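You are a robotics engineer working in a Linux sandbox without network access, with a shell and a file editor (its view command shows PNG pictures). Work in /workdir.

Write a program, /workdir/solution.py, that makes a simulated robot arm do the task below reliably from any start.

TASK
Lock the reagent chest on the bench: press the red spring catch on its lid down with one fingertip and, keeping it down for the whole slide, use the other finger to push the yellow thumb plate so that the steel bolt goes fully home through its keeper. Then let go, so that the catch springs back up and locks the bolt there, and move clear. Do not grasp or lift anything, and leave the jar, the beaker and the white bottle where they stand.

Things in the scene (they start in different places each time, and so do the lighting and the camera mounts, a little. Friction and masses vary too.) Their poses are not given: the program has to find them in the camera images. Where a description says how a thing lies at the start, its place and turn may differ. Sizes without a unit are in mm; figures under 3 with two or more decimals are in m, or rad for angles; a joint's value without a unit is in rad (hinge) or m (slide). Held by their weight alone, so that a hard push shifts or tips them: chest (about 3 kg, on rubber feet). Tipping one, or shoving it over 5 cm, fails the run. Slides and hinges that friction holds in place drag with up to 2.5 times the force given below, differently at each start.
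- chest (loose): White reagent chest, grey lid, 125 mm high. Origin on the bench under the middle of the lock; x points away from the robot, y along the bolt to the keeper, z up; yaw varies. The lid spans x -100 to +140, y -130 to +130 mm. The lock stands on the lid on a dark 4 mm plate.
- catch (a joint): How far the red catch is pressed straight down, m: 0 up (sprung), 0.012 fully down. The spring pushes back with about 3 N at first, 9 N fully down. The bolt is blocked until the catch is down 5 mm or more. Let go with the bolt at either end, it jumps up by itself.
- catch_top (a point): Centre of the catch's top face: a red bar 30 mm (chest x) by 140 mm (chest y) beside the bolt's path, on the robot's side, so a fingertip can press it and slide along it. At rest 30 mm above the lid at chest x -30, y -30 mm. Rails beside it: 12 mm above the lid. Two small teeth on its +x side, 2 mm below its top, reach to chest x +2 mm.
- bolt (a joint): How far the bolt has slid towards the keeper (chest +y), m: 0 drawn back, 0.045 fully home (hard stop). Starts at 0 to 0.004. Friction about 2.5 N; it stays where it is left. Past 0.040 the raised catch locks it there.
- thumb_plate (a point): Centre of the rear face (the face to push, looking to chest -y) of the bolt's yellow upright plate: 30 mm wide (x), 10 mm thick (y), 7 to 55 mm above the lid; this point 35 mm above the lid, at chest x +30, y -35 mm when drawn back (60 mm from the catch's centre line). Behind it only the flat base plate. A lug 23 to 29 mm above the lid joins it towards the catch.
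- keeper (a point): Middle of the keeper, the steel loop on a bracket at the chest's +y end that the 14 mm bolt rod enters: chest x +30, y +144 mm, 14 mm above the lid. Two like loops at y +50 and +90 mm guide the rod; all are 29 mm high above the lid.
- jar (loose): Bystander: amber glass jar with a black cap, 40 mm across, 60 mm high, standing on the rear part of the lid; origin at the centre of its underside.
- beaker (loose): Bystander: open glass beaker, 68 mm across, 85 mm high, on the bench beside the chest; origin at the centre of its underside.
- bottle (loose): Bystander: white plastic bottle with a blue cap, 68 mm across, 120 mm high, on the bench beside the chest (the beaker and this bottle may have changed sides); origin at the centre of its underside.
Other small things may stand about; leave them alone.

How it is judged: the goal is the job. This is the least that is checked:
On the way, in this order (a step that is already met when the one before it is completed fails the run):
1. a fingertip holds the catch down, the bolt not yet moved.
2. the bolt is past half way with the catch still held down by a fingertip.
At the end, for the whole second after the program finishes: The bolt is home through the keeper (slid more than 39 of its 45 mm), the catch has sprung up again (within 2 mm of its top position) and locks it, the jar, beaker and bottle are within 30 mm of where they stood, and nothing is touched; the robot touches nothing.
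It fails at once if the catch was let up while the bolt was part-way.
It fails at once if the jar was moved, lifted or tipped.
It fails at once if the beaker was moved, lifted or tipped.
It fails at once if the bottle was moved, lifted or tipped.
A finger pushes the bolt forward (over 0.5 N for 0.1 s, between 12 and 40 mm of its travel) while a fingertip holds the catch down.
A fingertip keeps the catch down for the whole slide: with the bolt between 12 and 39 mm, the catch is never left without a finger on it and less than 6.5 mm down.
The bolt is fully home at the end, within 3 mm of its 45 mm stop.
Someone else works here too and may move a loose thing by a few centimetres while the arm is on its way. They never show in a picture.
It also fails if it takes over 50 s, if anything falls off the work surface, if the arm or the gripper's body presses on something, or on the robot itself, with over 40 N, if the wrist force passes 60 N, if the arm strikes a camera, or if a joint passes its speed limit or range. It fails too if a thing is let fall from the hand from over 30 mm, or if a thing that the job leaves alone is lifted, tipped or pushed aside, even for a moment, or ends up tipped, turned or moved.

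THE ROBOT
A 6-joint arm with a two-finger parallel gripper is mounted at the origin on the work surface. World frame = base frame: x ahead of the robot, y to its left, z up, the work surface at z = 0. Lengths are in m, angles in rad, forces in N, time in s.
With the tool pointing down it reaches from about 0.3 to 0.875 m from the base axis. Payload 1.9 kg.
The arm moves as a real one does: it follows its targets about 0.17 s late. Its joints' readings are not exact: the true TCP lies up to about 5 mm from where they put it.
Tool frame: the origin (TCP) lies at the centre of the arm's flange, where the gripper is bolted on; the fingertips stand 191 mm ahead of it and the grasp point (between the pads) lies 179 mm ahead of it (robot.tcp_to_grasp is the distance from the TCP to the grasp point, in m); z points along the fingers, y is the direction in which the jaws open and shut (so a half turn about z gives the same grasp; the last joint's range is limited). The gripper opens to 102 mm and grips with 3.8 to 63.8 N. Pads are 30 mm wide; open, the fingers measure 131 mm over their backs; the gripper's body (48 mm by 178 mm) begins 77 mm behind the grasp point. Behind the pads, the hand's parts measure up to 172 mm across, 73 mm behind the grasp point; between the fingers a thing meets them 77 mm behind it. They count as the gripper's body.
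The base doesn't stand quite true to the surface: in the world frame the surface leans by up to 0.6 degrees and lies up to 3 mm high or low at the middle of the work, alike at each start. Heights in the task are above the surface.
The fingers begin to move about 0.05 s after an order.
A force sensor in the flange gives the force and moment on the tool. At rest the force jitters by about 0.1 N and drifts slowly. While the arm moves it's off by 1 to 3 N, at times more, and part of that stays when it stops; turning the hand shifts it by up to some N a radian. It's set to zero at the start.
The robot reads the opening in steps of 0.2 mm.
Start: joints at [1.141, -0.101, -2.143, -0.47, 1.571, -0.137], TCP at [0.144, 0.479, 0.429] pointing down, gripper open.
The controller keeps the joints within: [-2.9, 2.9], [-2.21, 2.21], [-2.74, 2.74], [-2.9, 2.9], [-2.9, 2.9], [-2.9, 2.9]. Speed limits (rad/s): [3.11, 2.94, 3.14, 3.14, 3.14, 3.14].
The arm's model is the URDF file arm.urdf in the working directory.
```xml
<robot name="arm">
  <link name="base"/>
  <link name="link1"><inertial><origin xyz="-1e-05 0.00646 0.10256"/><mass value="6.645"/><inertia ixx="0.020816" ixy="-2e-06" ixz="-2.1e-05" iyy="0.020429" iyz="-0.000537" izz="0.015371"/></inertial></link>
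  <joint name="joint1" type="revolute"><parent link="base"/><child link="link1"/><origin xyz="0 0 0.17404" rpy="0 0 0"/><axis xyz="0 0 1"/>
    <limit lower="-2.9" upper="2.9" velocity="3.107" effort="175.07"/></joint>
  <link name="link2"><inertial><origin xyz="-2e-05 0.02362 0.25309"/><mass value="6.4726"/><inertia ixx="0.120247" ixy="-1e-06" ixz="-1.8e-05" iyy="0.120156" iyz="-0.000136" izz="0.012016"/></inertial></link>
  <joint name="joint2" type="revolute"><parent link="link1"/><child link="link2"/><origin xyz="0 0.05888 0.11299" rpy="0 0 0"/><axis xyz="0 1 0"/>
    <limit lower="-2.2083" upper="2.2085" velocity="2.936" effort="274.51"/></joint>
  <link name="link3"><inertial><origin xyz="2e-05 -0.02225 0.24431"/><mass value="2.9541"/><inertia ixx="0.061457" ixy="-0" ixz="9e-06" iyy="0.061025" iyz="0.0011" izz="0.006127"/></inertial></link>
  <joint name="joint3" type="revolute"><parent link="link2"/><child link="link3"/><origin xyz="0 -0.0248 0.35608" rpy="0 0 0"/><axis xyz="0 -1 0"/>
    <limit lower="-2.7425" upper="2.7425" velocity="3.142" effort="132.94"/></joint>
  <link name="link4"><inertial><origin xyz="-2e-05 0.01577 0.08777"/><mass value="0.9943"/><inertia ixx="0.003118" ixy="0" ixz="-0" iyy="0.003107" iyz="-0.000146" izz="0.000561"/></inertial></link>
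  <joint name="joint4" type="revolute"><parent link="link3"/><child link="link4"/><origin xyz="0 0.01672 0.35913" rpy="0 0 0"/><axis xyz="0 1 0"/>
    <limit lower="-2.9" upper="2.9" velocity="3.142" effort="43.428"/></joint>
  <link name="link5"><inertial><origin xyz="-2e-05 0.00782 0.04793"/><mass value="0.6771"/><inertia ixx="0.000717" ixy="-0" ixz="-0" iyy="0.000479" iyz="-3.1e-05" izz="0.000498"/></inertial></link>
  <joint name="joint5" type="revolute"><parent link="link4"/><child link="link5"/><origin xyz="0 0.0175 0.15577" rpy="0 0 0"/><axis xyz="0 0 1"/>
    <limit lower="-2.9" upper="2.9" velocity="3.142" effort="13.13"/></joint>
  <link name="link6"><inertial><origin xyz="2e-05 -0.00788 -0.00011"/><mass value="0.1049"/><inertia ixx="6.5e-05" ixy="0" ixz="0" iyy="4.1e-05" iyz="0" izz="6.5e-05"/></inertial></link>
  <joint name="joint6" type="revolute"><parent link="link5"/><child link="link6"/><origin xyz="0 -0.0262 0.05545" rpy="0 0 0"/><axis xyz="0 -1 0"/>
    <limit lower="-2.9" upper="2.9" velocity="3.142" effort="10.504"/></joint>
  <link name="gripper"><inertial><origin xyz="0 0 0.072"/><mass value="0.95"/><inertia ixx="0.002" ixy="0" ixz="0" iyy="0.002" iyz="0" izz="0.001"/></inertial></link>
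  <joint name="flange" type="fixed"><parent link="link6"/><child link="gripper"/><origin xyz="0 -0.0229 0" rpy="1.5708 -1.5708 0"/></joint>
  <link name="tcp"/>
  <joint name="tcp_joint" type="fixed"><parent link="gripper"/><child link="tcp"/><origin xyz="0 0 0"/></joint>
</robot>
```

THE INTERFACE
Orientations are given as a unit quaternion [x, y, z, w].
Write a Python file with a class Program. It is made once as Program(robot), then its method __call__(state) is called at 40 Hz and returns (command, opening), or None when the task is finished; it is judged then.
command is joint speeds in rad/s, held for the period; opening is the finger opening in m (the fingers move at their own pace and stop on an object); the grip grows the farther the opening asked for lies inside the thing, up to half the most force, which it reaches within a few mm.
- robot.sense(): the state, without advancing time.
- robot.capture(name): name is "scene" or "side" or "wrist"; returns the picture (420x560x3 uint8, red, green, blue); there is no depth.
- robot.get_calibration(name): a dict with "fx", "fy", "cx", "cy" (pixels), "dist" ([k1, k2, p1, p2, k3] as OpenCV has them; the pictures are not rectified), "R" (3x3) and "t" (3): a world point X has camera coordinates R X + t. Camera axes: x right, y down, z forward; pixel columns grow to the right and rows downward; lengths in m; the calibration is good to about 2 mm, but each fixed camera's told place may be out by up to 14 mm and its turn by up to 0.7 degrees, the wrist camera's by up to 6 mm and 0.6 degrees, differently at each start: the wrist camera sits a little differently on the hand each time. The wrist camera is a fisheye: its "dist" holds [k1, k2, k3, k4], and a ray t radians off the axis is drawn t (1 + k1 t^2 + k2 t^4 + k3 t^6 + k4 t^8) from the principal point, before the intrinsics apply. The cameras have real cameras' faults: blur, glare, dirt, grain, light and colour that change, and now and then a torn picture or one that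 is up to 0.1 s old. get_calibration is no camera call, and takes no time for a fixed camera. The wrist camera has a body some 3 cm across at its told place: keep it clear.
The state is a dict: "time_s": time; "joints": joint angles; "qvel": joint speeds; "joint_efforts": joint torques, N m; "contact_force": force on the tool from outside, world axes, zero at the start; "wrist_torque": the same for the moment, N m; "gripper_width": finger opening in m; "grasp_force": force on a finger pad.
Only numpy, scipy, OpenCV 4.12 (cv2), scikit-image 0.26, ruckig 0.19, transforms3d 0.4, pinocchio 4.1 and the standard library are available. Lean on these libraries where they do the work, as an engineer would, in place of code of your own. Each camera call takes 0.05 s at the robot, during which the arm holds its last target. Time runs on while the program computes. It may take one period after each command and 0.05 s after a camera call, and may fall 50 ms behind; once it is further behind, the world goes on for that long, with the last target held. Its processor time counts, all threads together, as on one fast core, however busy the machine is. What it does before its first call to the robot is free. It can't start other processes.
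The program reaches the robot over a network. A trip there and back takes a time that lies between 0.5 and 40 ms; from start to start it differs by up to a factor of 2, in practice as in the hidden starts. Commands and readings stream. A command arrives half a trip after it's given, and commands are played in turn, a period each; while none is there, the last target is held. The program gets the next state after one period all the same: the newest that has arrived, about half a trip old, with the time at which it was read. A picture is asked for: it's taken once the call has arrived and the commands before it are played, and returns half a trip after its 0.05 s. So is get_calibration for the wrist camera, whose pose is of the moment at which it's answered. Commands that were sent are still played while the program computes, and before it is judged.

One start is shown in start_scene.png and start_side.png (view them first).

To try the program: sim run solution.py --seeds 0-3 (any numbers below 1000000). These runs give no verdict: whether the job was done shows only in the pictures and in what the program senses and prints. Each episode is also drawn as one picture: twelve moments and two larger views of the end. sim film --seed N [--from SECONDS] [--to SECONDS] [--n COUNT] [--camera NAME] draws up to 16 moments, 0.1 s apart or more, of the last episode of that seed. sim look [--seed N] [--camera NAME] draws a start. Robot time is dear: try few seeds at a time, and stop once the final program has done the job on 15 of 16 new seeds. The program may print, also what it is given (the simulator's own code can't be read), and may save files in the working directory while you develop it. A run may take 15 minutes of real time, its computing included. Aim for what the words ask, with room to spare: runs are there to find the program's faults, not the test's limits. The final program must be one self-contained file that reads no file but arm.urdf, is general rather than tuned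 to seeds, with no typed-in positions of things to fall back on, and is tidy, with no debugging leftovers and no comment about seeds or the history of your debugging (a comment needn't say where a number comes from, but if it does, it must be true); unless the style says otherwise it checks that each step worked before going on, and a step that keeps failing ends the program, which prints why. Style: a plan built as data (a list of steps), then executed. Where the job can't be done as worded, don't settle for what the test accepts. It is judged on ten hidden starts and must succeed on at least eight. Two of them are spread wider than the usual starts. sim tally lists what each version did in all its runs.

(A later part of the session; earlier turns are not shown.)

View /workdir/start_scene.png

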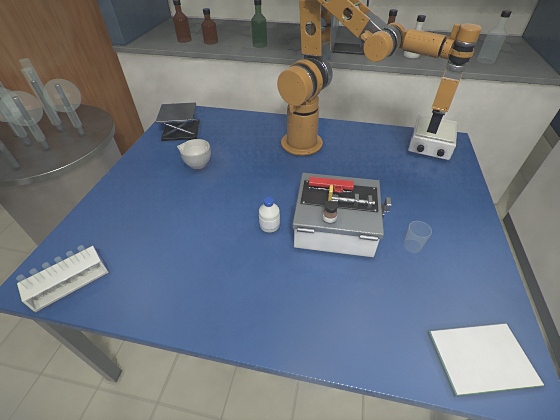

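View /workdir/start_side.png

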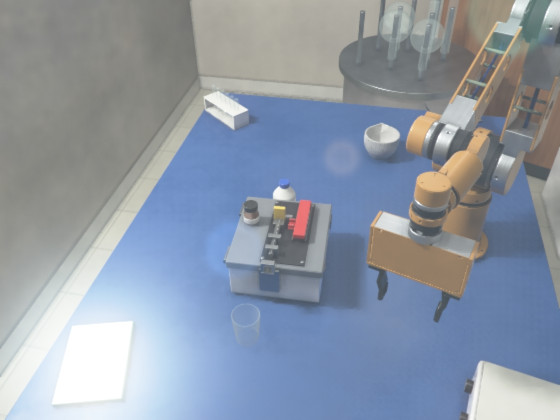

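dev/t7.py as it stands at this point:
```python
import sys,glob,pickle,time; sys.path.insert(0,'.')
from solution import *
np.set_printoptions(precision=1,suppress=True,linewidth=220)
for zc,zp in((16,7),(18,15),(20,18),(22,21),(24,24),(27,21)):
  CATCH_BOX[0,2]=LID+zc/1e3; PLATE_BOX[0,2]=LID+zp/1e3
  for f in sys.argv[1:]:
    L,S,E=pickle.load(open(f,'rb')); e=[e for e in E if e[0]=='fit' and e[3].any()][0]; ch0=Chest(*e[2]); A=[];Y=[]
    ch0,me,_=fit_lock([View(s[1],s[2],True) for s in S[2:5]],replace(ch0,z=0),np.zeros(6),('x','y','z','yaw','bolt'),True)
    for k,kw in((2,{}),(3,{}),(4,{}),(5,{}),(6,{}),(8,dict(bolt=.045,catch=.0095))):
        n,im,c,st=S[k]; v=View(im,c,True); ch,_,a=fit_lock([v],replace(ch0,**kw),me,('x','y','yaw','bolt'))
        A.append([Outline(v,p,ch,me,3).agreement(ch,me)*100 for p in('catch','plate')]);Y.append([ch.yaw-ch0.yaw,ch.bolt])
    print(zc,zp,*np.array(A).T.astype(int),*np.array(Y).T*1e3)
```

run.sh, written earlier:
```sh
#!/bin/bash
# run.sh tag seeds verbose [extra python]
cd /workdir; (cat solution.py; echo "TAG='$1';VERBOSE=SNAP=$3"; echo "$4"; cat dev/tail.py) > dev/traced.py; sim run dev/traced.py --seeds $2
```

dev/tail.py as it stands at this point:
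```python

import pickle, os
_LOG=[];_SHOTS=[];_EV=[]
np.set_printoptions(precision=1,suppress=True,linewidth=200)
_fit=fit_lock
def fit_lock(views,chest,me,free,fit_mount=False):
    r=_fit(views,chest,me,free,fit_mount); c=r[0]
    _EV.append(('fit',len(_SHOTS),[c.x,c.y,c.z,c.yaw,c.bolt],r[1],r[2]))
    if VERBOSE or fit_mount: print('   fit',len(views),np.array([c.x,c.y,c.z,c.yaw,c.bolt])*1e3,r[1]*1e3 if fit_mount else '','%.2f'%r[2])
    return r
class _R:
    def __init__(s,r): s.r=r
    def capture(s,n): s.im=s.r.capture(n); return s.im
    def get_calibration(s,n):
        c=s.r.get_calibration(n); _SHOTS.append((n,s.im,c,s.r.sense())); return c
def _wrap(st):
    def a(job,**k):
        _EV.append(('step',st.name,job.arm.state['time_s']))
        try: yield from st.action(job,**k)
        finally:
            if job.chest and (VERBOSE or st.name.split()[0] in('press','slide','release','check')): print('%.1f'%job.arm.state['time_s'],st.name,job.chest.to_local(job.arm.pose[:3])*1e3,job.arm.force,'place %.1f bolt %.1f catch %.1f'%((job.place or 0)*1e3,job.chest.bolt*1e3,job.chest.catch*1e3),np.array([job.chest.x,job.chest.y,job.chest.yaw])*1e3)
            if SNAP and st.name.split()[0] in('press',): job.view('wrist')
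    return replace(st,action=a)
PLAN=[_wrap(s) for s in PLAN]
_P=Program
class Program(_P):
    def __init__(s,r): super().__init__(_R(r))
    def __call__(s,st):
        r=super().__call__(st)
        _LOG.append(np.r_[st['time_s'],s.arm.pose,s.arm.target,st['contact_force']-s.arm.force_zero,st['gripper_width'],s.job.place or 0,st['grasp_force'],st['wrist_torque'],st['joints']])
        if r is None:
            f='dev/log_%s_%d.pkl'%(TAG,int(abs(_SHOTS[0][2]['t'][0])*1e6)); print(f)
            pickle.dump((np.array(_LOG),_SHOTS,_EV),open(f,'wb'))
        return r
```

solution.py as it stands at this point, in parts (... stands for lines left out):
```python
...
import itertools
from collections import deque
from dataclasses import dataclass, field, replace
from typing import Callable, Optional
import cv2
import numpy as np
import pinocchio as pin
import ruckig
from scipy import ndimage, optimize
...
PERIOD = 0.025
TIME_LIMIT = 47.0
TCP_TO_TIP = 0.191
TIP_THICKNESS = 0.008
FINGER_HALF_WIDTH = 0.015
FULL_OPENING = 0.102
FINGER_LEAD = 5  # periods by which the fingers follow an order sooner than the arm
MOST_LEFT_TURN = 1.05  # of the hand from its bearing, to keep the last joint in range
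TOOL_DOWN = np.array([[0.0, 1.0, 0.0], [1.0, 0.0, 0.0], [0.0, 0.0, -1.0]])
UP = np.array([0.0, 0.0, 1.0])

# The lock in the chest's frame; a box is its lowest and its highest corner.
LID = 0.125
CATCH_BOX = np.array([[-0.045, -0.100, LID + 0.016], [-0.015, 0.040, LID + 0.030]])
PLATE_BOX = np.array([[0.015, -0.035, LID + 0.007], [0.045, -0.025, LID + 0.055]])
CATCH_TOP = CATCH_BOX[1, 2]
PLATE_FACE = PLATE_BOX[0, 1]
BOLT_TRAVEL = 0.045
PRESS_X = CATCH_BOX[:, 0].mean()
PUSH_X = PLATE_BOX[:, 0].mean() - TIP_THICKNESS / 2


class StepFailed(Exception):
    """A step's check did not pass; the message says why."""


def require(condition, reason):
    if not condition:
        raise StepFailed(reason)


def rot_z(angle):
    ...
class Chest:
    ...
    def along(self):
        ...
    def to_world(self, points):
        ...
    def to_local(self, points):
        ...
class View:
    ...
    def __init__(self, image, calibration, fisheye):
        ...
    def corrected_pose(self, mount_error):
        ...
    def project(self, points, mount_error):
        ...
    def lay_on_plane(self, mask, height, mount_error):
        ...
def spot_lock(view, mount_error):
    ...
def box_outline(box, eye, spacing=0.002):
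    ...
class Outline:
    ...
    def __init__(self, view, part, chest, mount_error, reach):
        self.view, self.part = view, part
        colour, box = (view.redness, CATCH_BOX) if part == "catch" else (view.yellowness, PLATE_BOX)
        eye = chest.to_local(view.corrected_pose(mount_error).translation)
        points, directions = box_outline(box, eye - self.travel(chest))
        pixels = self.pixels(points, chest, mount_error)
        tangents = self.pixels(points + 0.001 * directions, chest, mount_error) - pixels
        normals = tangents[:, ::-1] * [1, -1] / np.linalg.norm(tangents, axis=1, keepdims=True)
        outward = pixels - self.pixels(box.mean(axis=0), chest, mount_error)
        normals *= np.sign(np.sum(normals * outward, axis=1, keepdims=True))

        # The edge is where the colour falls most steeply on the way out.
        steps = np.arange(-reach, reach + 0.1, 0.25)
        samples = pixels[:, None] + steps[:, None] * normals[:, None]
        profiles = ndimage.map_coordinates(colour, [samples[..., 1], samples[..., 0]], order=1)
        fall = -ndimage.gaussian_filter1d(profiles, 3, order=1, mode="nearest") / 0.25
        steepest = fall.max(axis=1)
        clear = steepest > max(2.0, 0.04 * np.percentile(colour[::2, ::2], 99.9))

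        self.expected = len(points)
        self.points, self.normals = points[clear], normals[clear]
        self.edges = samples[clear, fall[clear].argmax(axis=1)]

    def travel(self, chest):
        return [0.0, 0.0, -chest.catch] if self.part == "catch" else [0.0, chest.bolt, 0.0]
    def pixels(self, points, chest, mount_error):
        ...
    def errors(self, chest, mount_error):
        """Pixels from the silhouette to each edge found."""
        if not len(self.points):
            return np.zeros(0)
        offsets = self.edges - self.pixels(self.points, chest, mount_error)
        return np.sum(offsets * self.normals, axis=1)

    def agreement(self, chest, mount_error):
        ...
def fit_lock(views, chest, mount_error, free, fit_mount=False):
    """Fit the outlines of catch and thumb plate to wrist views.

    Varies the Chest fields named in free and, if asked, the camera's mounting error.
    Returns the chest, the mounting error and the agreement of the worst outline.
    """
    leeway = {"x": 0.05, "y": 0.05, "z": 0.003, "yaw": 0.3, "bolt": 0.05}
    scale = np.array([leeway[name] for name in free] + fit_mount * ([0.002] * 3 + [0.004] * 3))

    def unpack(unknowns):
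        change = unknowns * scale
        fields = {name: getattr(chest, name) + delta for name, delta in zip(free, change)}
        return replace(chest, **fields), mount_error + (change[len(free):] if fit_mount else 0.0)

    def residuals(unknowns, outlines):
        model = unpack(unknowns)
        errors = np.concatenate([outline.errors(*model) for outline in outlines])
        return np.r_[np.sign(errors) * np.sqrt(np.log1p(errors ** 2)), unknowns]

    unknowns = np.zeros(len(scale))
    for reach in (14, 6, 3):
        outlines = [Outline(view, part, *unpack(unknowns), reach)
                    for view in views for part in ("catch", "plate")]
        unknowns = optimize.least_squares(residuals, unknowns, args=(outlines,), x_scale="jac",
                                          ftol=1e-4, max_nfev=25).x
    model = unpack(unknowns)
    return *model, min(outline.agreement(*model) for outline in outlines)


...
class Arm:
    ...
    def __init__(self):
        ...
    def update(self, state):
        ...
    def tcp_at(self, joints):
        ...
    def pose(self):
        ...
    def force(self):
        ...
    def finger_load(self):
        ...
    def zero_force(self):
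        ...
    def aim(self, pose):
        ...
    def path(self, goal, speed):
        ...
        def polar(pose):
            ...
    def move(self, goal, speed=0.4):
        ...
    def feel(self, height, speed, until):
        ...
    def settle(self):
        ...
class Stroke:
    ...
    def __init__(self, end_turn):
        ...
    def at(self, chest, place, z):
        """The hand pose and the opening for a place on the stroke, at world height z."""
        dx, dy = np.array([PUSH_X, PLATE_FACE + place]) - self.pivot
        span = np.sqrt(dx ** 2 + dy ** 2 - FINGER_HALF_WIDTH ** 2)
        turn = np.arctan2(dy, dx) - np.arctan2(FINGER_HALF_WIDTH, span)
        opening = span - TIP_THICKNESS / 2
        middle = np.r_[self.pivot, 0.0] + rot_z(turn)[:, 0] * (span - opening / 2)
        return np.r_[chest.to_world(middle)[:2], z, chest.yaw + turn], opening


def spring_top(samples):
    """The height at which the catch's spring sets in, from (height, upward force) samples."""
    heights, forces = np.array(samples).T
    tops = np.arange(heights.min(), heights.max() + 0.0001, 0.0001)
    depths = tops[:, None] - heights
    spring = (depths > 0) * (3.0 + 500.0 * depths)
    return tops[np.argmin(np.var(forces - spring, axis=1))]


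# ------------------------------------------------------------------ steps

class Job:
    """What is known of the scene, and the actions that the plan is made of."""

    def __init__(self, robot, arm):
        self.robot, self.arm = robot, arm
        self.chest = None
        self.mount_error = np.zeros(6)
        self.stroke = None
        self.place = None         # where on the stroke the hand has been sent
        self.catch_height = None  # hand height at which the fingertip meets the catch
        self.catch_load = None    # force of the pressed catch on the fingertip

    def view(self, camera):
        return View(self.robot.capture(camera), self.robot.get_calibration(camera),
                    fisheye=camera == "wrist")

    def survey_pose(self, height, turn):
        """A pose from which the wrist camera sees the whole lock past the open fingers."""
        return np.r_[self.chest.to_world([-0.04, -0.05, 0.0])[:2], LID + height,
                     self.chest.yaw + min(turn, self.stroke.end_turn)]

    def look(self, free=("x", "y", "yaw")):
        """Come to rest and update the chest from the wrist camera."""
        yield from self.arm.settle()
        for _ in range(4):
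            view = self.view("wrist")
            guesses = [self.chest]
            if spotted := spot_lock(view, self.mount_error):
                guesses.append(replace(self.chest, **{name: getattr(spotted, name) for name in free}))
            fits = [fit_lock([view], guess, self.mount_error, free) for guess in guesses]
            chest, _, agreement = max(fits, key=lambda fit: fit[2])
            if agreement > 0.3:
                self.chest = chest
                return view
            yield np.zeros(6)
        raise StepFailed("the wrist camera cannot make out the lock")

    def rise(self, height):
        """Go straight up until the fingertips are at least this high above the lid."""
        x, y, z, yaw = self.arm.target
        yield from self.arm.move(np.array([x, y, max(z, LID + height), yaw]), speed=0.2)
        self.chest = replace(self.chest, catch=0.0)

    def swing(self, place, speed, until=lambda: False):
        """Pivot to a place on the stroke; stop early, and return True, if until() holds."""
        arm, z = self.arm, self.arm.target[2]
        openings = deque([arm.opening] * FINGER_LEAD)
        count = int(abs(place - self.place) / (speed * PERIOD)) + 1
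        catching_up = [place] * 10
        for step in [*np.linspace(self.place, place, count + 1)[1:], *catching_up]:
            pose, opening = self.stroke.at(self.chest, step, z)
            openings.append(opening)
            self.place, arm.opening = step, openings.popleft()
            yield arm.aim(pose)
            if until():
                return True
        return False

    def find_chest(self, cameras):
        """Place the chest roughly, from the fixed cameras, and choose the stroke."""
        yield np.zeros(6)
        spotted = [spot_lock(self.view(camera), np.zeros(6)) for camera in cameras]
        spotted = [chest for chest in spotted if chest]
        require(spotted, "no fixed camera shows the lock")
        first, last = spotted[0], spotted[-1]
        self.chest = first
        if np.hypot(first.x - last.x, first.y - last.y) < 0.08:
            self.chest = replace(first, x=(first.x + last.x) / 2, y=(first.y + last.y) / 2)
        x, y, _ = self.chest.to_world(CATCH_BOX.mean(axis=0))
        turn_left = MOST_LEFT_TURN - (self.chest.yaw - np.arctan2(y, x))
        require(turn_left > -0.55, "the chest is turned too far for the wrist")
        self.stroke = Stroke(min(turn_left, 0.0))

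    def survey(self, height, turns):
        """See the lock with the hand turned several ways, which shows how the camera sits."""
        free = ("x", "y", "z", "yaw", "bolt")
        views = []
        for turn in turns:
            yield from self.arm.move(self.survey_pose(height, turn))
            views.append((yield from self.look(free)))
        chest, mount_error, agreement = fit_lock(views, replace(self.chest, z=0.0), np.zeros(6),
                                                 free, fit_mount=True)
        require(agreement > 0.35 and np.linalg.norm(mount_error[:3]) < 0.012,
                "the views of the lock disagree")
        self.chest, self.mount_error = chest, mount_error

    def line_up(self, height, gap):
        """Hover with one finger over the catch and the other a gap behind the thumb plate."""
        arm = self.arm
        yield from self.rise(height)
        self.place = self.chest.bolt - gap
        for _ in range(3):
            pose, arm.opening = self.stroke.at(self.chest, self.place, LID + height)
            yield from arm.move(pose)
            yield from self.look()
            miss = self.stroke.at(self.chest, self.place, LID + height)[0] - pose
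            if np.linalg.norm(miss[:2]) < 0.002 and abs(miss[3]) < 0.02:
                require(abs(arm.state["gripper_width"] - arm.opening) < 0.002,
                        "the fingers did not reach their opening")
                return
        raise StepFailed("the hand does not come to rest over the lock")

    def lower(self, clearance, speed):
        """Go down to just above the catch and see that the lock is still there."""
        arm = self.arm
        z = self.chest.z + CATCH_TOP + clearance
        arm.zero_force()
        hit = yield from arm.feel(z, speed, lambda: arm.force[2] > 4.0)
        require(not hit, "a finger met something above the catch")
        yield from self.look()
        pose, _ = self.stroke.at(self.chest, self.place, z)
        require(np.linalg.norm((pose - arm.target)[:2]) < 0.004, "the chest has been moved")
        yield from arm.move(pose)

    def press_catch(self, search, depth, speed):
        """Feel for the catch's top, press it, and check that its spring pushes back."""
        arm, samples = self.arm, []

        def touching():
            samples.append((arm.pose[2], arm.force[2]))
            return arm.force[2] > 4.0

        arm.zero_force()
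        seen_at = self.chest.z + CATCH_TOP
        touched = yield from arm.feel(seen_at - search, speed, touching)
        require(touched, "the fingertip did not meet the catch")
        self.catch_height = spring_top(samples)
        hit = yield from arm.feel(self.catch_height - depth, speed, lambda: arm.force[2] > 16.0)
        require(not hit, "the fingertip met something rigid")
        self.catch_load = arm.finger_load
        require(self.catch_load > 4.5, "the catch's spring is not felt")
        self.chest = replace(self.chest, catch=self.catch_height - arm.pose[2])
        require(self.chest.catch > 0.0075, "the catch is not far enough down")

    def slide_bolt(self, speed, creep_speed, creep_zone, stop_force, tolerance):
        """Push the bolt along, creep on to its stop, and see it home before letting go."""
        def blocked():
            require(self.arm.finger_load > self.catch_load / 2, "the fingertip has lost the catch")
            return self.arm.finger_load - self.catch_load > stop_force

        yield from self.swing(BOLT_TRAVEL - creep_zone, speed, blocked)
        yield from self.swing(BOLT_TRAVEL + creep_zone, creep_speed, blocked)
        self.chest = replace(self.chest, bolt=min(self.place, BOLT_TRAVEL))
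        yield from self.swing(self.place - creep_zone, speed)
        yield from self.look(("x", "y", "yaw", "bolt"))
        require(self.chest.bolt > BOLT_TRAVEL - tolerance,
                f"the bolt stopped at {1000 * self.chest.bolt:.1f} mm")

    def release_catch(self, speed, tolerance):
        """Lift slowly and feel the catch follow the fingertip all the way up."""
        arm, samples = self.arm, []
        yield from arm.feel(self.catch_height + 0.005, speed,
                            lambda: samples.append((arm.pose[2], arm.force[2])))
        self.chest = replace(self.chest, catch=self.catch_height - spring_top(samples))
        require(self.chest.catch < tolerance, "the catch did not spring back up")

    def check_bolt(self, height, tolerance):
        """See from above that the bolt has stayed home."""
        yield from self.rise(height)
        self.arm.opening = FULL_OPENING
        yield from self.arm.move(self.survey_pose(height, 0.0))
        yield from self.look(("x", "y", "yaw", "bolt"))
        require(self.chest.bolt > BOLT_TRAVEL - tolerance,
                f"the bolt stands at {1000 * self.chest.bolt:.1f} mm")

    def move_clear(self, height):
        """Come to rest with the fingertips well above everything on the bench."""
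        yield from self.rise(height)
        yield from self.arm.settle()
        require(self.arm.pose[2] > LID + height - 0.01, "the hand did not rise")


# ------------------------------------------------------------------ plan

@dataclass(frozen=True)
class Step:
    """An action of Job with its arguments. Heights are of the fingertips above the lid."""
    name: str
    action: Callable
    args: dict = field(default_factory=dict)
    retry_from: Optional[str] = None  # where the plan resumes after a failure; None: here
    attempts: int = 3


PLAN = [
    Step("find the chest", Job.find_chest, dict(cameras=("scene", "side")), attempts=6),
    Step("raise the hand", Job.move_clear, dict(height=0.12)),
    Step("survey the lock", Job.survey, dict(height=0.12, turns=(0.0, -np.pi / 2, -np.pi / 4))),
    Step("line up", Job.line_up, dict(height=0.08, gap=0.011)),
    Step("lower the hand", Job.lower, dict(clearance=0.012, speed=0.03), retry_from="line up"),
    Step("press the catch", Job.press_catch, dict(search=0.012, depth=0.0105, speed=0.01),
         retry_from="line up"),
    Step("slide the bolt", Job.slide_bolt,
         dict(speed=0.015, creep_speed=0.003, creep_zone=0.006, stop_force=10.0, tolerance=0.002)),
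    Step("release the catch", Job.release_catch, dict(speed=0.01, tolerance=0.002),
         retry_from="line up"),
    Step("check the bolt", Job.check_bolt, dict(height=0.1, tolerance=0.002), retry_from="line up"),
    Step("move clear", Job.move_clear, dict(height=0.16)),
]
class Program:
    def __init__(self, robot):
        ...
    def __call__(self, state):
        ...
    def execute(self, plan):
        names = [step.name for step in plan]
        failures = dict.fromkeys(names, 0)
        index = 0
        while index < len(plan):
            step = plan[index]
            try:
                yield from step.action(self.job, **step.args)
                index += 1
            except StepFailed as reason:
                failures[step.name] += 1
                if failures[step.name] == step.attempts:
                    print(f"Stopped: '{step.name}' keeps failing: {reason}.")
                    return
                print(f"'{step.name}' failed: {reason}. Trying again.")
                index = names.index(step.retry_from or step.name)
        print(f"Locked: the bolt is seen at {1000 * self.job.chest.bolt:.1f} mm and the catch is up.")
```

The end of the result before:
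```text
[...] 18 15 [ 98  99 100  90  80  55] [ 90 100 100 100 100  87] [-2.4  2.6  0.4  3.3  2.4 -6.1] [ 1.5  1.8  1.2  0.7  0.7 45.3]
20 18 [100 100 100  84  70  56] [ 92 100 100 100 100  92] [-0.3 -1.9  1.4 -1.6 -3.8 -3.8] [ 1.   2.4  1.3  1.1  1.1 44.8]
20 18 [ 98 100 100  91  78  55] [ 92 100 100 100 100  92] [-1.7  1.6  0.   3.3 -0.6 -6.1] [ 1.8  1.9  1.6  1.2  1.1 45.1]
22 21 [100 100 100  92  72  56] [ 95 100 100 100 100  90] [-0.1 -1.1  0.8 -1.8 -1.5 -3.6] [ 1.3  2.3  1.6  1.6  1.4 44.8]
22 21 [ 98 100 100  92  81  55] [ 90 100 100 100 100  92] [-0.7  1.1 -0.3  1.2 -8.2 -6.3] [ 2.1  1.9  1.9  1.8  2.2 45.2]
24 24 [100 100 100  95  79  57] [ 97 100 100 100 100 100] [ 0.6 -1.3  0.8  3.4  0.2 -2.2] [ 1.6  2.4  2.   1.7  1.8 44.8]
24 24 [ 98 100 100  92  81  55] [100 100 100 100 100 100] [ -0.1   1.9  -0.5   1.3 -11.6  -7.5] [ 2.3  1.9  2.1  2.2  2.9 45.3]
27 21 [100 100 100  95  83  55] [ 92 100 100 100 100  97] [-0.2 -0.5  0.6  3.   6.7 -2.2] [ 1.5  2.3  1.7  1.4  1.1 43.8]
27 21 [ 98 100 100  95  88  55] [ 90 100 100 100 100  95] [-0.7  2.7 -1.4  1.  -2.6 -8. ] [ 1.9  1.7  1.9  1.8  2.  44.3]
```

```bash
cd /workdir; python3 - <<'E'
s=open('solution.py').read()
def rep(a,b):
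    global s
    assert s.count(a)==1,a
    s=s.replace(a,b)
rep("# The lock in the chest's frame; a box is its lowest and its highest corner.","# The lock in the chest's frame. A box is its lowest and its highest corner, and\n# reaches down only as far as the part's colour shows from above.")
rep("LID + 0.016]","LID + 0.022]"); rep("LID + 0.007]","LID + 0.021]")
rep('"""Push the bolt along, creep on to its stop, and see it home before letting go."""','''"""Push the bolt along, creep on to its stop and leave the plate, all with the catch held.

        Unless the stop is felt where it belongs, the camera has to show the bolt home.
        """''')
rep('''        yield from self.swing(BOLT_TRAVEL + creep_zone, creep_speed, blocked)
''','''        stopped = yield from self.swing(BOLT_TRAVEL + creep_zone, creep_speed, blocked)
''')
rep('''        yield from self.look(("x", "y", "yaw", "bolt"))
        require(self.chest.bolt > BOLT_TRAVEL - tolerance,
                f"the bolt stopped''','''        if not (stopped and self.chest.bolt > BOLT_TRAVEL - tolerance):
            yield from self.look(("x", "y", "yaw", "bolt"))
        require(self.chest.bolt > BOLT_TRAVEL - tolerance,
                f"the bolt stopped''')
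rep('''    attempts: int = 3
''','''    retry_by: float = TIME_LIMIT      # the latest time at which a retry can still finish
    attempts: int = 3
    retreat: bool = True              # whether the hand may be lifted on giving up
''')
rep('''stop_force=10.0, tolerance=0.002)),''','''stop_force=10.0, tolerance=0.002),
         retreat=False),''')
rep('''dict(speed=0.01, tolerance=0.002),
         retry_from="line up"),''','''dict(speed=0.01, tolerance=0.002),
         retry_from="line up", retry_by=30.0),''')
rep('''dict(height=0.1, tolerance=0.002), retry_from="line up"),''','''dict(height=0.1, tolerance=0.002),
         retry_from="line up", retry_by=30.0),''')
rep('''                if failures[step.name] == step.attempts:
                    print(f"Stopped: '{step.name}' keeps failing: {reason}.")
                    return
                print(f"'{step.name}' failed: {reason}. Trying again.")
''','''                print(f"'{step.name}' failed: {reason}.")
                late = self.arm.state["time_s"] > step.retry_by
                if late or failures[step.name] == step.attempts:
                    print("Stopped:", "no time to try again." if late else "it keeps failing.")
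                    if step.retreat:
                        yield from self.job.rise(height=0.1)
                    return
''')
rep('''speed=0.2)
        self.chest = replace(self.chest, catch=0.0)
''','''speed=0.2)
''')
rep('''        self.place = self.chest.bolt - gap
''','''        self.chest = replace(self.chest, catch=0.0)
        self.place = self.chest.bolt - gap
''')
rep("agreement > 0.3:","agreement > 0.35:"); rep("require(agreement > 0.35 and","require(agreement > 0.45 and")
open('solution.py','w').write(s)
t=open('dev/tail.py').read()
t=t.replace("print(f)","print(f,'agree',np.array([max(e[4] for e in _EV if e[0]=='fit' and e[1]==k) for k in sorted({e[1] for e in _EV if e[0]=='fit'})])*100,'maxload %.1f'%(2*np.array(_LOG)[:,14].max()))").replace("in('press','slide','release','check')","in('find','press','slide','release','check')")
open('dev/tail.py','w').write(t)
E
dev/run.sh c 2-5 False; python3 dev/plot.py dev/log_c_*.pkl
```

View /workdir/z.png

```text
seed 2: ran (26.69 s, 0.19 s of it while the program computed)
  peaks (forces smoothed over 0.04 s; joint_speed as a share of its limit): {'wrist_N': 10.26, 'joint_speed': 0.46}
  printed:
    0.0 find the chest [-439.5  397.   237.8] [-0.  0. -0.] place 0.0 bolt 1.9 catch 0.0 [559.1  55.8 -59.7]
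       fit 3 [540.8  30.2  -3.1  -9.5   2.7] [-1.5 -2.7 -2.2  6.7 -2.3 -1.2] 0.97
    13.6 press the catch [ -5.4 -30.7 147.1] [-4.3  1.1  7.2] place -8.3 bolt 2.7 catch 9.6 [540.7  30.3 -23.7]
    20.3 slide the bolt [  1.   -6.9 147.3] [-0.2 -0.3  7.1] place 41.0 bolt 45.0 catch 9.6 [540.7  30.3 -23.7]
    22.1 release the catch [ -0.1  -7.1 162.1] [ 0.9  1.2 -0.4] place 41.0 bolt 45.0 catch -0.3 [540.7  30.3 -23.7]
    24.1 check the bolt [-40.3 -49.9 228.3] [1.  1.8 0.2] place 41.0 bolt 44.7 catch -0.3 [541.1  30.6 -14.6]
    Locked: the bolt is seen at 44.7 mm and the catch is up.
    dev/log_c_92661.pkl agree [ 92.5  96.5 100.   91.8  76.5 100. ] maxload 18.2
seed 3: ran (27.9 s, 0.24 s of it while the program computed)
  peaks (forces smoothed over 0.04 s; joint_speed as a share of its limit): {'wrist_N': 8.42, 'joint_speed': 0.47}
  printed:
    0.0 find the chest [-591.3  497.5  237.8] [ 0.  -0.1 -0. ] place 0.0 bolt 4.3 catch 0.0 [ 634.6 -118.9 -183.6]
       fit 3 [ 622.2 -119.9   -0.6 -107.5    2.4] [-0.4  1.3  0.1  5.6  0.5  0.5] 0.97
    14.4 press the catch [ -5.4 -30.9 145.1] [-3.3  1.9  7. ] place -8.6 bolt 2.4 catch 9.4 [ 622.8 -120.2 -108.8]
    21.5 slide the bolt [  1.   -7.6 145.3] [-2.4 -0.5  7. ] place 42.1 bolt 45.0 catch 9.4 [ 622.8 -120.2 -108.8]
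    23.3 release the catch [  0.1  -6.8 160. ] [-0.1  1.  -0.4] place 42.1 bolt 45.0 catch -0.2 [ 622.8 -120.2 -108.8]
    25.2 check the bolt [-39.1 -50.2 225.9] [-0.2  1.4 -0.1] place 42.1 bolt 45.1 catch -0.2 [ 622.6 -119.8 -109.5]
    Locked: the bolt is seen at 45.1 mm and the catch is up.
    dev/log_c_93811.pkl agree [ 97.5 100.  100.   93.5  77.6  92.5] maxload 18.0
seed 4: ran (26.24 s, 0.24 s of it while the program computed)
  peaks (forces smoothed over 0.04 s; joint_speed as a share of its limit): {'wrist_N': 13.86, 'joint_speed': 0.47}
  printed:
    0.0 find the chest [-628.1  202.6  237.8] [ 0.  0. -0.] place 0.0 bolt 2.7 catch 0.0 [ 616.4   17.3 -461.3]
       fit 3 [ 612.7    5.2   -5.7 -407.8    3.8] [-0.5  1.9 -2.1  3.8 -0.4  0.9] 0.90
    13.4 press the catch [ -5.4 -30.  150.3] [-3.8  1.4  7.1] place -7.2 bolt 3.8 catch 9.5 [ 610.9    6.  -411. ]
    19.8 slide the bolt [  0.6  -6.9 150.2] [-0.8 -4.6  7. ] place 40.2 bolt 45.0 catch 9.5 [ 610.9    6.  -411. ]
    21.6 release the catch [ -0.2  -7.3 165.2] [-0.2 -2.5 -0.4] place 40.2 bolt 45.0 catch -0.1 [ 610.9    6.  -411. ]
    23.7 check the bolt [-41.6 -49.9 230.7] [ 0.3 -3.  -0.6] place 40.2 bolt 45.2 catch -0.1 [ 612.8    5.4 -408.6]
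    Locked: the bolt is seen at 45.2 mm and the catch is up.
    dev/log_c_55600.pkl agree [ 92.5 100.  100.   96.5  47.1  87.5] maxload 20.0
seed 5: ran (26.13 s, 0.34 s of it while the program computed)
  peaks (forces smoothed over 0.04 s; joint_speed as a share of its limit): {'wrist_N': 17.5, 'joint_speed': 0.47}
  printed:
    0.0 find the chest [-485.4   70.3  237.8] [ 0.1  0.  -0.1] place 0.0 bolt 2.7 catch 0.0 [ 543.8  194.1 -474.1]
       fit 3 [ 535.9  190.5   -4.2 -392.     1.8] [-1.3  4.2 -0.7  0.5 -3.6  0.5] 0.98
    13.2 press the catch [ -5.6 -30.7 148.5] [-4.  -0.7  7.2] place -9.2 bolt 1.8 catch 9.5 [ 534.7  191.3 -404.4]
    19.7 slide the bolt [  0.1  -6.5 148.4] [-2.2 -0.9  7.3] place 40.0 bolt 45.0 catch 9.5 [ 534.7  191.3 -404.4]
    21.5 release the catch [ -0.3  -7.4 163.4] [-2.2  0.6 -0.1] place 40.0 bolt 45.0 catch -0.2 [ 534.7  191.3 -404.4]
    23.5 check the bolt [-41.5 -48.9 229.2] [-2.5  0.6  0. ] place 40.0 bolt 45.1 catch -0.2 [ 535.9  190.4 -393.1]
    Locked: the bolt is seen at 45.1 mm and the catch is up.
    dev/log_c_102368.pkl agree [100.   98.2 100.   91.8  57.6  87.5] maxload 22.0
seed 2 drawn, picture: /workdir/pics/film_10_2.png
seed 3 drawn, picture: /workdir/pics/film_10_3.png
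seed 4 drawn, picture: /workdir/pics/film_10_4.png
seed 5 drawn, picture: /workdir/pics/film_10_5.png
4 run
```

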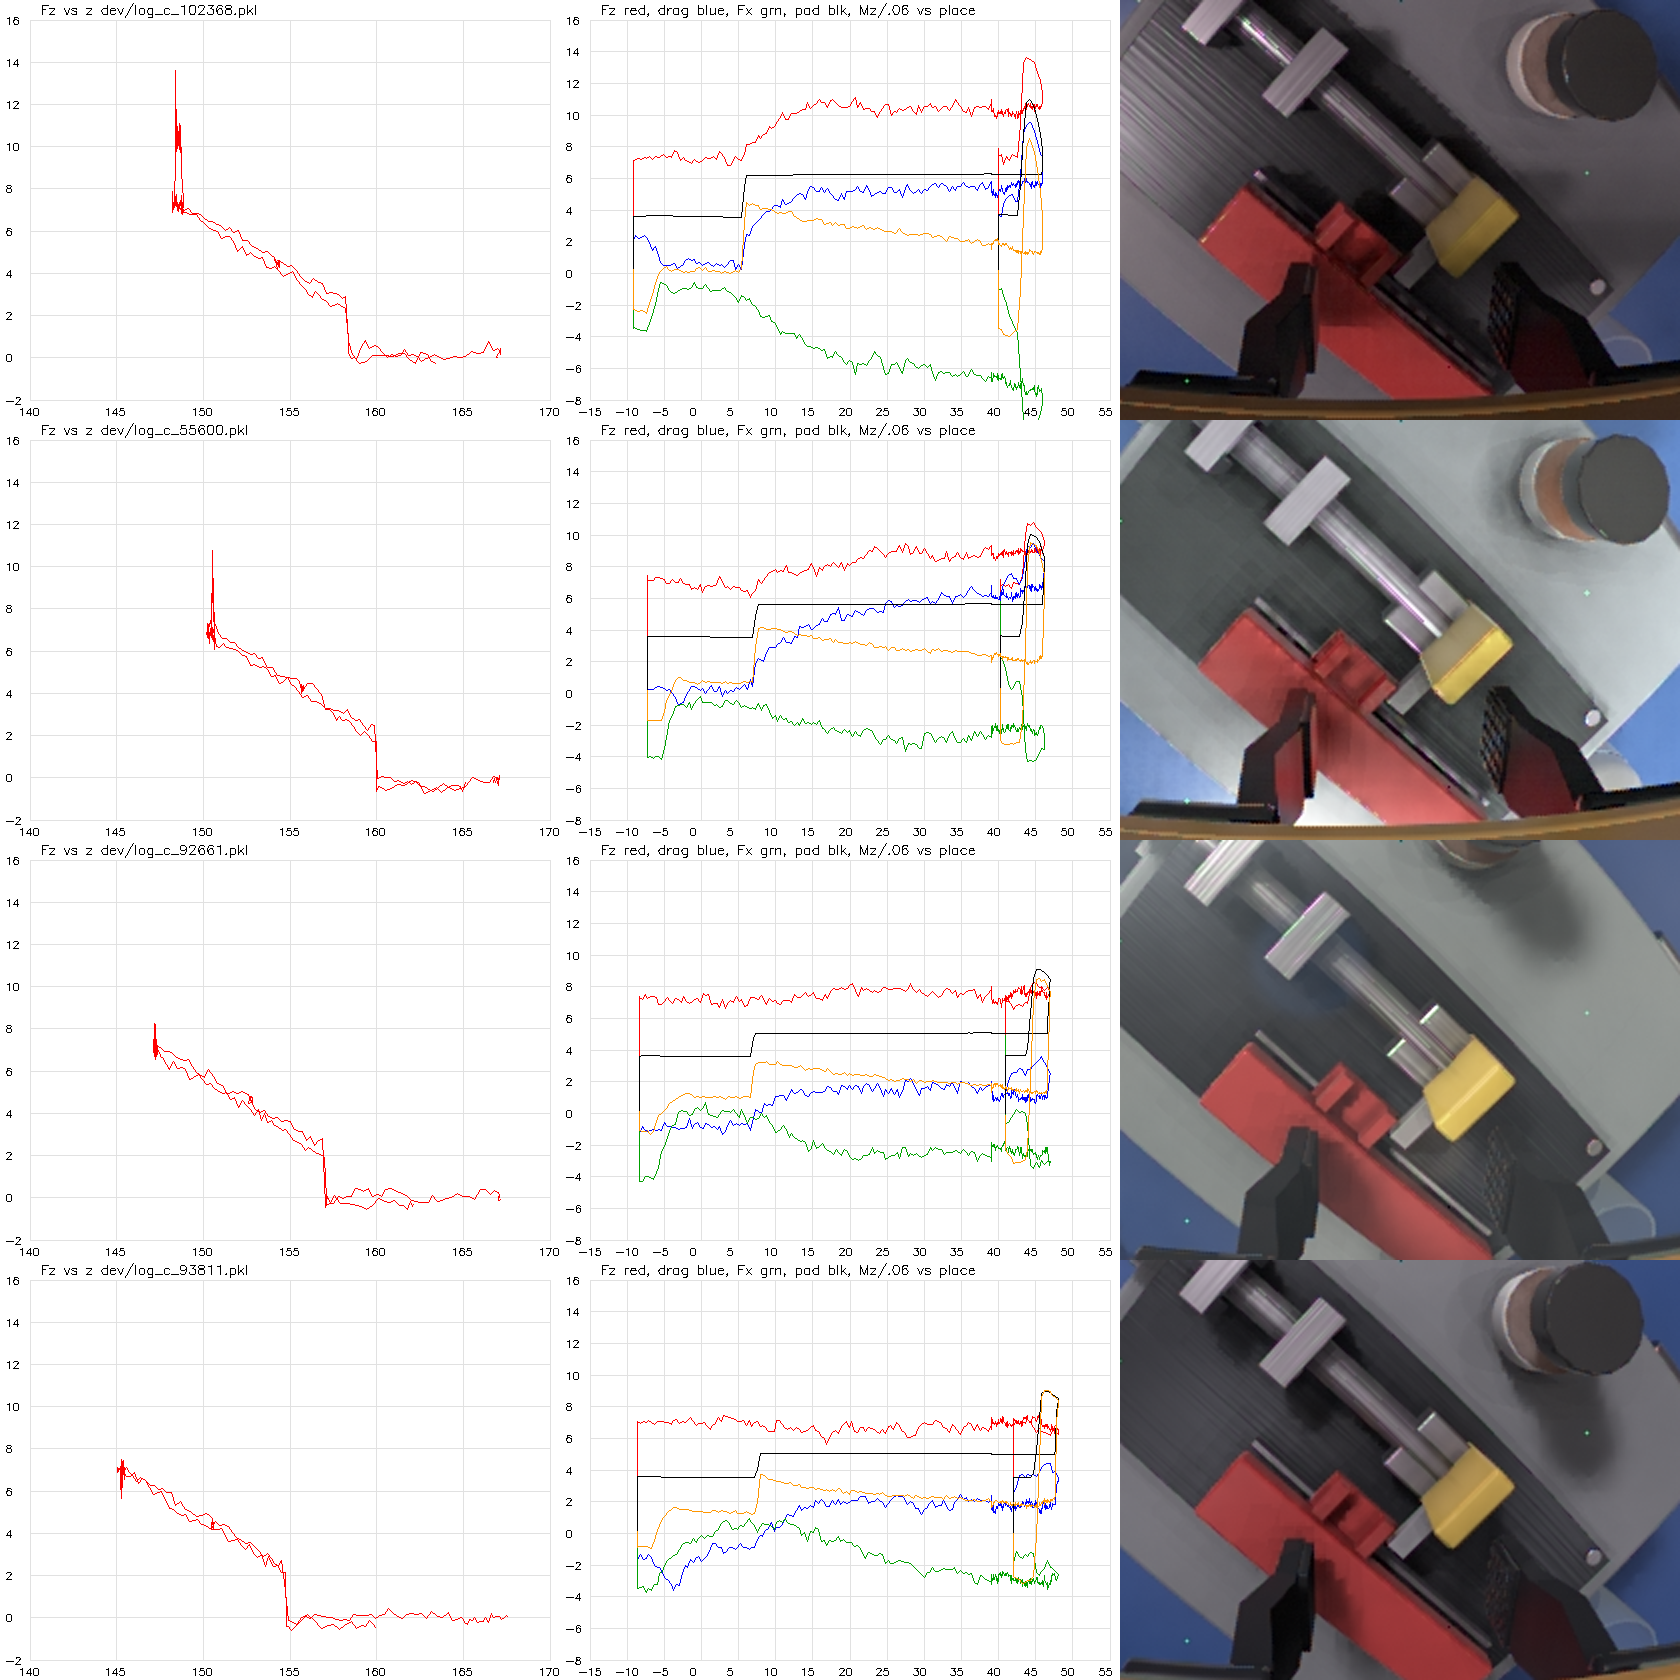

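```bash
cd /workdir; python3 - <<'E'
s=open('solution.py').read()
def rep(a,b):
    global s
    assert s.count(a)==1,a
    s=s.replace(a,b)
rep('''        self.edges = samples[clear, fall[clear].argmax(axis=1)]
''','''        self.edges = samples[clear, fall[clear].argmax(axis=1)]
        # Lower edges lie in shadow, so they count for less than those of the top face.
        self.weights = np.where(self.points[:, 2] == box[1, 2], 1.0, 0.4)
''')
rep('"""Pixels from the silhouette to each edge found."""','"""Weighted pixels from the silhouette to each edge found."""')
rep("return np.sum(offsets * self.normals, axis=1)","return self.weights * np.sum(offsets * self.normals, axis=1)")
rep("(14, 6, 3)","(14, 7, 4)")
rep('"z": 0.003','"z": 0.002'); rep("[0.002] * 3","[0.003] * 3")
rep('''        views = []
''','''        self.arm.opening = FULL_OPENING
        views = []
''')
rep('''-np.pi / 4))),''','''-np.pi / 4)),
         retry_from="find the chest"),''')
rep('''gap=0.011)),''','''gap=0.011), retry_from="raise the hand"),''')
open('solution.py','w').write(s)
E
cat > dev/t7.py <<'E'
import sys,glob,pickle,time; sys.path.insert(0,'.')
from solution import *
np.set_printoptions(precision=1,suppress=True,linewidth=220)
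for zc in(18,20,22):
  CATCH_BOX[0,2]=LID+zc/1e3
  for f in sys.argv[1:]:
    L,S,E=pickle.load(open(f,'rb')); e=[e for e in E if e[0]=='fit' and e[3].any()][0]; ch0=Chest(*e[2]); A=[];Y=[]
    ch0,me,_=fit_lock([View(s[1],s[2],True) for s in S[2:5]],replace(ch0,z=0),np.zeros(6),('x','y','z','yaw','bolt'),True)
    for k in(5,6):
        n,im,c,st=S[k]; v=View(im,c,True); ch,_,a=fit_lock([v],ch0,me,('x','y','yaw'))
        A.append(a*100);Y.append([ch.x-ch0.x,ch.y-ch0.y,ch.yaw-ch0.yaw])
    W=[0]
    if zc==20:
      for r in(.015,.03,.045):
       for t in np.arange(8)*np.pi/4+ch0.yaw:
        c2,_,a=fit_lock([v],replace(ch,x=ch.x+r*np.cos(t),y=ch.y+r*np.sin(t)),me,('x','y','yaw'))
        if np.hypot(c2.x-ch.x,c2.y-ch.y)>.003: W.append(a)
    print(zc,'z %.1f'%(ch0.z*1e3),me[:3]*1e3,np.array(A).astype(int),*np.array(Y)*1e3,'worst false %.2f'%max(W),'spot',bool(spot_lock(v,me)))
E
python3 dev/t7.py dev/log_[bc]_*.pkl
```

```text
18 z -0.7 [ 3.4 -0.6 -1.9] [95 78] [ 0.5  0.  -1.2] [ 0.5  0.1 -2. ] worst false 0.00 spot True
18 z -0.3 [-1.9 -2.1 -1.4] [92 83] [ 0.5 -0.3  0.1] [ 0.8 -0.3 -0.7] worst false 0.00 spot True
18 z -1.8 [-1.4  4.9 -2.7] [94 67] [-0.1  0.2 -0.2] [-0.   0.3 -4.7] worst false 0.00 spot True
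18 z -2.4 [-0.5  3.1 -4.6] [95 65] [ 0.  -0.2  0.5] [ 0.3 -0.1 -2.3] worst false 0.00 spot True
18 z -1.3 [-1.7 -2.3 -3.7] [93 79] [-0.  -0.  -0.9] [-0.2  0.2 -2.9] worst false 0.00 spot True
18 z -0.2 [-0.6  1.5  0. ] [94 81] [ 0.1 -0.2 -0.2] [ 0.3 -0.1 -1. ] worst false 0.00 spot True
20 z -0.7 [ 3.4 -0.8 -1.9] [95 80] [ 0.5  0.  -1.1] [ 0.5  0.1 -1.6] worst false 0.40 spot True
20 z -0.3 [-1.9 -2.2 -1.3] [94 85] [ 0.5 -0.3  0.4] [ 0.9 -0.3 -1.2] worst false 0.35 spot True
20 z -1.7 [-1.4  4.8 -2.7] [94 68] [-0.1  0.2  0. ] [ 0.   0.3 -4.9] worst false 0.38 spot True
20 z -2.4 [-0.5  3.  -4.6] [95 66] [ 0.  -0.2  0.3] [ 0.3 -0.1 -2.3] worst false 0.38 spot True
20 z -1.3 [-1.6 -2.4 -3.7] [95 83] [-0.  -0.  -0.7] [-0.1  0.2 -3.8] worst false 0.23 spot True
20 z -0.2 [-0.6  1.4  0. ] [94 82] [ 0.2 -0.2 -0.2] [ 0.4 -0.1 -1.1] worst false 0.28 spot True
22 z -0.7 [ 3.4 -0.9 -1.9] [95 81] [ 0.5  0.  -0.9] [ 0.5  0.2 -1.3] worst false 0.00 spot True
22 z -0.3 [-1.8 -2.3 -1.3] [94 85] [ 0.5 -0.3  0.2] [ 0.9 -0.2 -1.5] worst false 0.00 spot True
22 z -1.7 [-1.4  4.7 -2.7] [94 69] [-0.1  0.2  0.2] [ 0.1  0.3 -4.9] worst false 0.00 spot True
22 z -2.3 [-0.5  2.9 -4.6] [95 68] [ 0.  -0.2  0.3] [ 0.3 -0.1 -2.7] worst false 0.00 spot True
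22 z -1.2 [-1.6 -2.4 -3.6] [95 84] [-0.  -0.  -0.3] [-0.2  0.2 -2.6] worst false 0.00 spot True
22 z -0.1 [-0.5  1.2  0.1] [94 85] [ 0.2 -0.2 -0.3] [ 0.5 -0.1 -1.9] worst false 0.00 spot True
```

```bash
cd /workdir; python3 - <<'E'
s=open('solution.py').read()
def rep(a,b):
    global s
    assert s.count(a)==1,a
    s=s.replace(a,b)
rep("agreement > 0.35:","agreement > LEAST_AGREEMENT:"); rep("require(agreement > 0.45 and","require(agreement > LEAST_AGREEMENT and")
rep("TIP_THICKNESS / 2\n\n\nclass StepFailed","TIP_THICKNESS / 2\n\nLEAST_AGREEMENT = 0.47  # share of each outline that must lie on an edge for a fit to count\n\n\nclass StepFailed")
open('solution.py','w').write(s)
E
dev/run.sh d 6 False '
_low=Job.lower; _n=[]
def low(job,**k):
    if not _n: _n.append(1); job.chest=replace(job.chest,x=job.chest.x+.028,y=job.chest.y+.028); yield from job.arm.move(job.stroke.at(job.chest,job.place,LID+.08)[0]); yield from job.arm.settle(); k=dict(k,clearance=.04)
    yield from _low(job,**k)
PLAN[4]=replace(PLAN[4],action=low)'
dev/run.sh d 1 False '
MOST_LEFT_TURN=0.22
_sl=Job.slide_bolt; _n=[]
def sl(job,**k):
    if not _n: _n.append(1); k=dict(k,stop_force=1.0)
    yield from _sl(job,**k)
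PLAN[6]=replace(PLAN[6],action=sl)'; python3 dev/plot.py dev/log_d_*.pkl
```

View /workdir/z.png

```text
seed 6: ran (30.96 s, 0.38 s of it while the program computed)
  peaks (forces smoothed over 0.04 s; joint_speed as a share of its limit): {'wrist_N': 9.77, 'joint_speed': 0.47}
  printed:
    0.0 find the chest [-525.4  429.1  237.8] [ 0.  -0.1  0. ] place 0.0 bolt 0.6 catch 0.0 [ 485.3 -108.  -358.8]
       fit 3 [ 472.2 -116.9    0.1 -274.     0.7] [-2.1  1.2  0.6  6.9 -0.2 -1.2] 0.97
    'lower the hand' failed: the chest has been moved.
    17.7 press the catch [ -5.5 -31.8 143.4] [-3.2  2.1  7. ] place -10.3 bolt 0.7 catch 9.6 [ 472.7 -117.4 -273.4]
    24.5 slide the bolt [  1.   -7.1 143.7] [-3.8  0.8  6.9] place 41.0 bolt 45.0 catch 9.6 [ 472.7 -117.4 -273.4]
    26.4 release the catch [ -0.1  -7.2 158.4] [-2.1  2.4 -0.4] place 41.0 bolt 45.0 catch -0.1 [ 472.7 -117.4 -273.4]
    28.3 check the bolt [-38.9 -50.2 225.1] [-1.9  2.7  0. ] place 41.0 bolt 44.8 catch -0.1 [ 472.2 -116.8 -272.5]
    Locked: the bolt is seen at 44.8 mm and the catch is up.
    dev/log_d_64480.pkl agree [97.5 97.5 98.8 95.3 77.1 95.9 87.6 97.5] maxload 19.6
seed 6 drawn, picture: /workdir/pics/film_11_6.png
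1 run
seed 1: ran (28.67 s, 0.45 s of it while the program computed)
  peaks (forces smoothed over 0.04 s; joint_speed as a share of its limit): {'wrist_N': 8.9, 'joint_speed': 0.47}
  printed:
    0.0 find the chest [ 12.6 510.9 237.8] [ 0.1 -0.  -0.1] place 0.0 bolt -1.8 catch 0.0 [523.4 135.8 861. ]
       fit 3 [515.2 127.8  -0.7 862.5   2. ] [ 3.4 -1.1 -2.   4.1  1.4  0.1] 1.00
    13.6 press the catch [ -6.9 -17.3 144.8] [-3.8  0.3  7.3] place -9.0 bolt 2.0 catch 9.7 [515.8 128.1 859.3]
    15.6 slide the bolt [ -5.8 -13.3 145.1] [ 1.2 -2.   6.6] place 0.1 bolt 3.0 catch 9.7 [515.3 128.1 862. ]
    'slide the bolt' failed: the bolt stopped at 3.0 mm.
    22.2 slide the bolt [ -2.8   6.  145.7] [4.7 0.5 6.6] place 42.0 bolt 45.0 catch 9.7 [515.3 128.1 862. ]
    24.1 release the catch [ -3.5   6.4 159.9] [ 1.2  2.4 -0.6] place 42.0 bolt 45.0 catch -0.1 [515.3 128.1 862. ]
    26.1 check the bolt [-39.5 -50.  226.2] [ 1.4  2.7 -0.2] place 42.0 bolt 45.6 catch -0.1 [515.2 128.  863.3]
    Locked: the bolt is seen at 45.6 mm and the catch is up.
    dev/log_d_51852.pkl agree [100.  100.  100.   95.9  82.9  70.  100. ] maxload 20.9
seed 1 drawn, picture: /workdir/pics/film_12_1.png
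1 run
```

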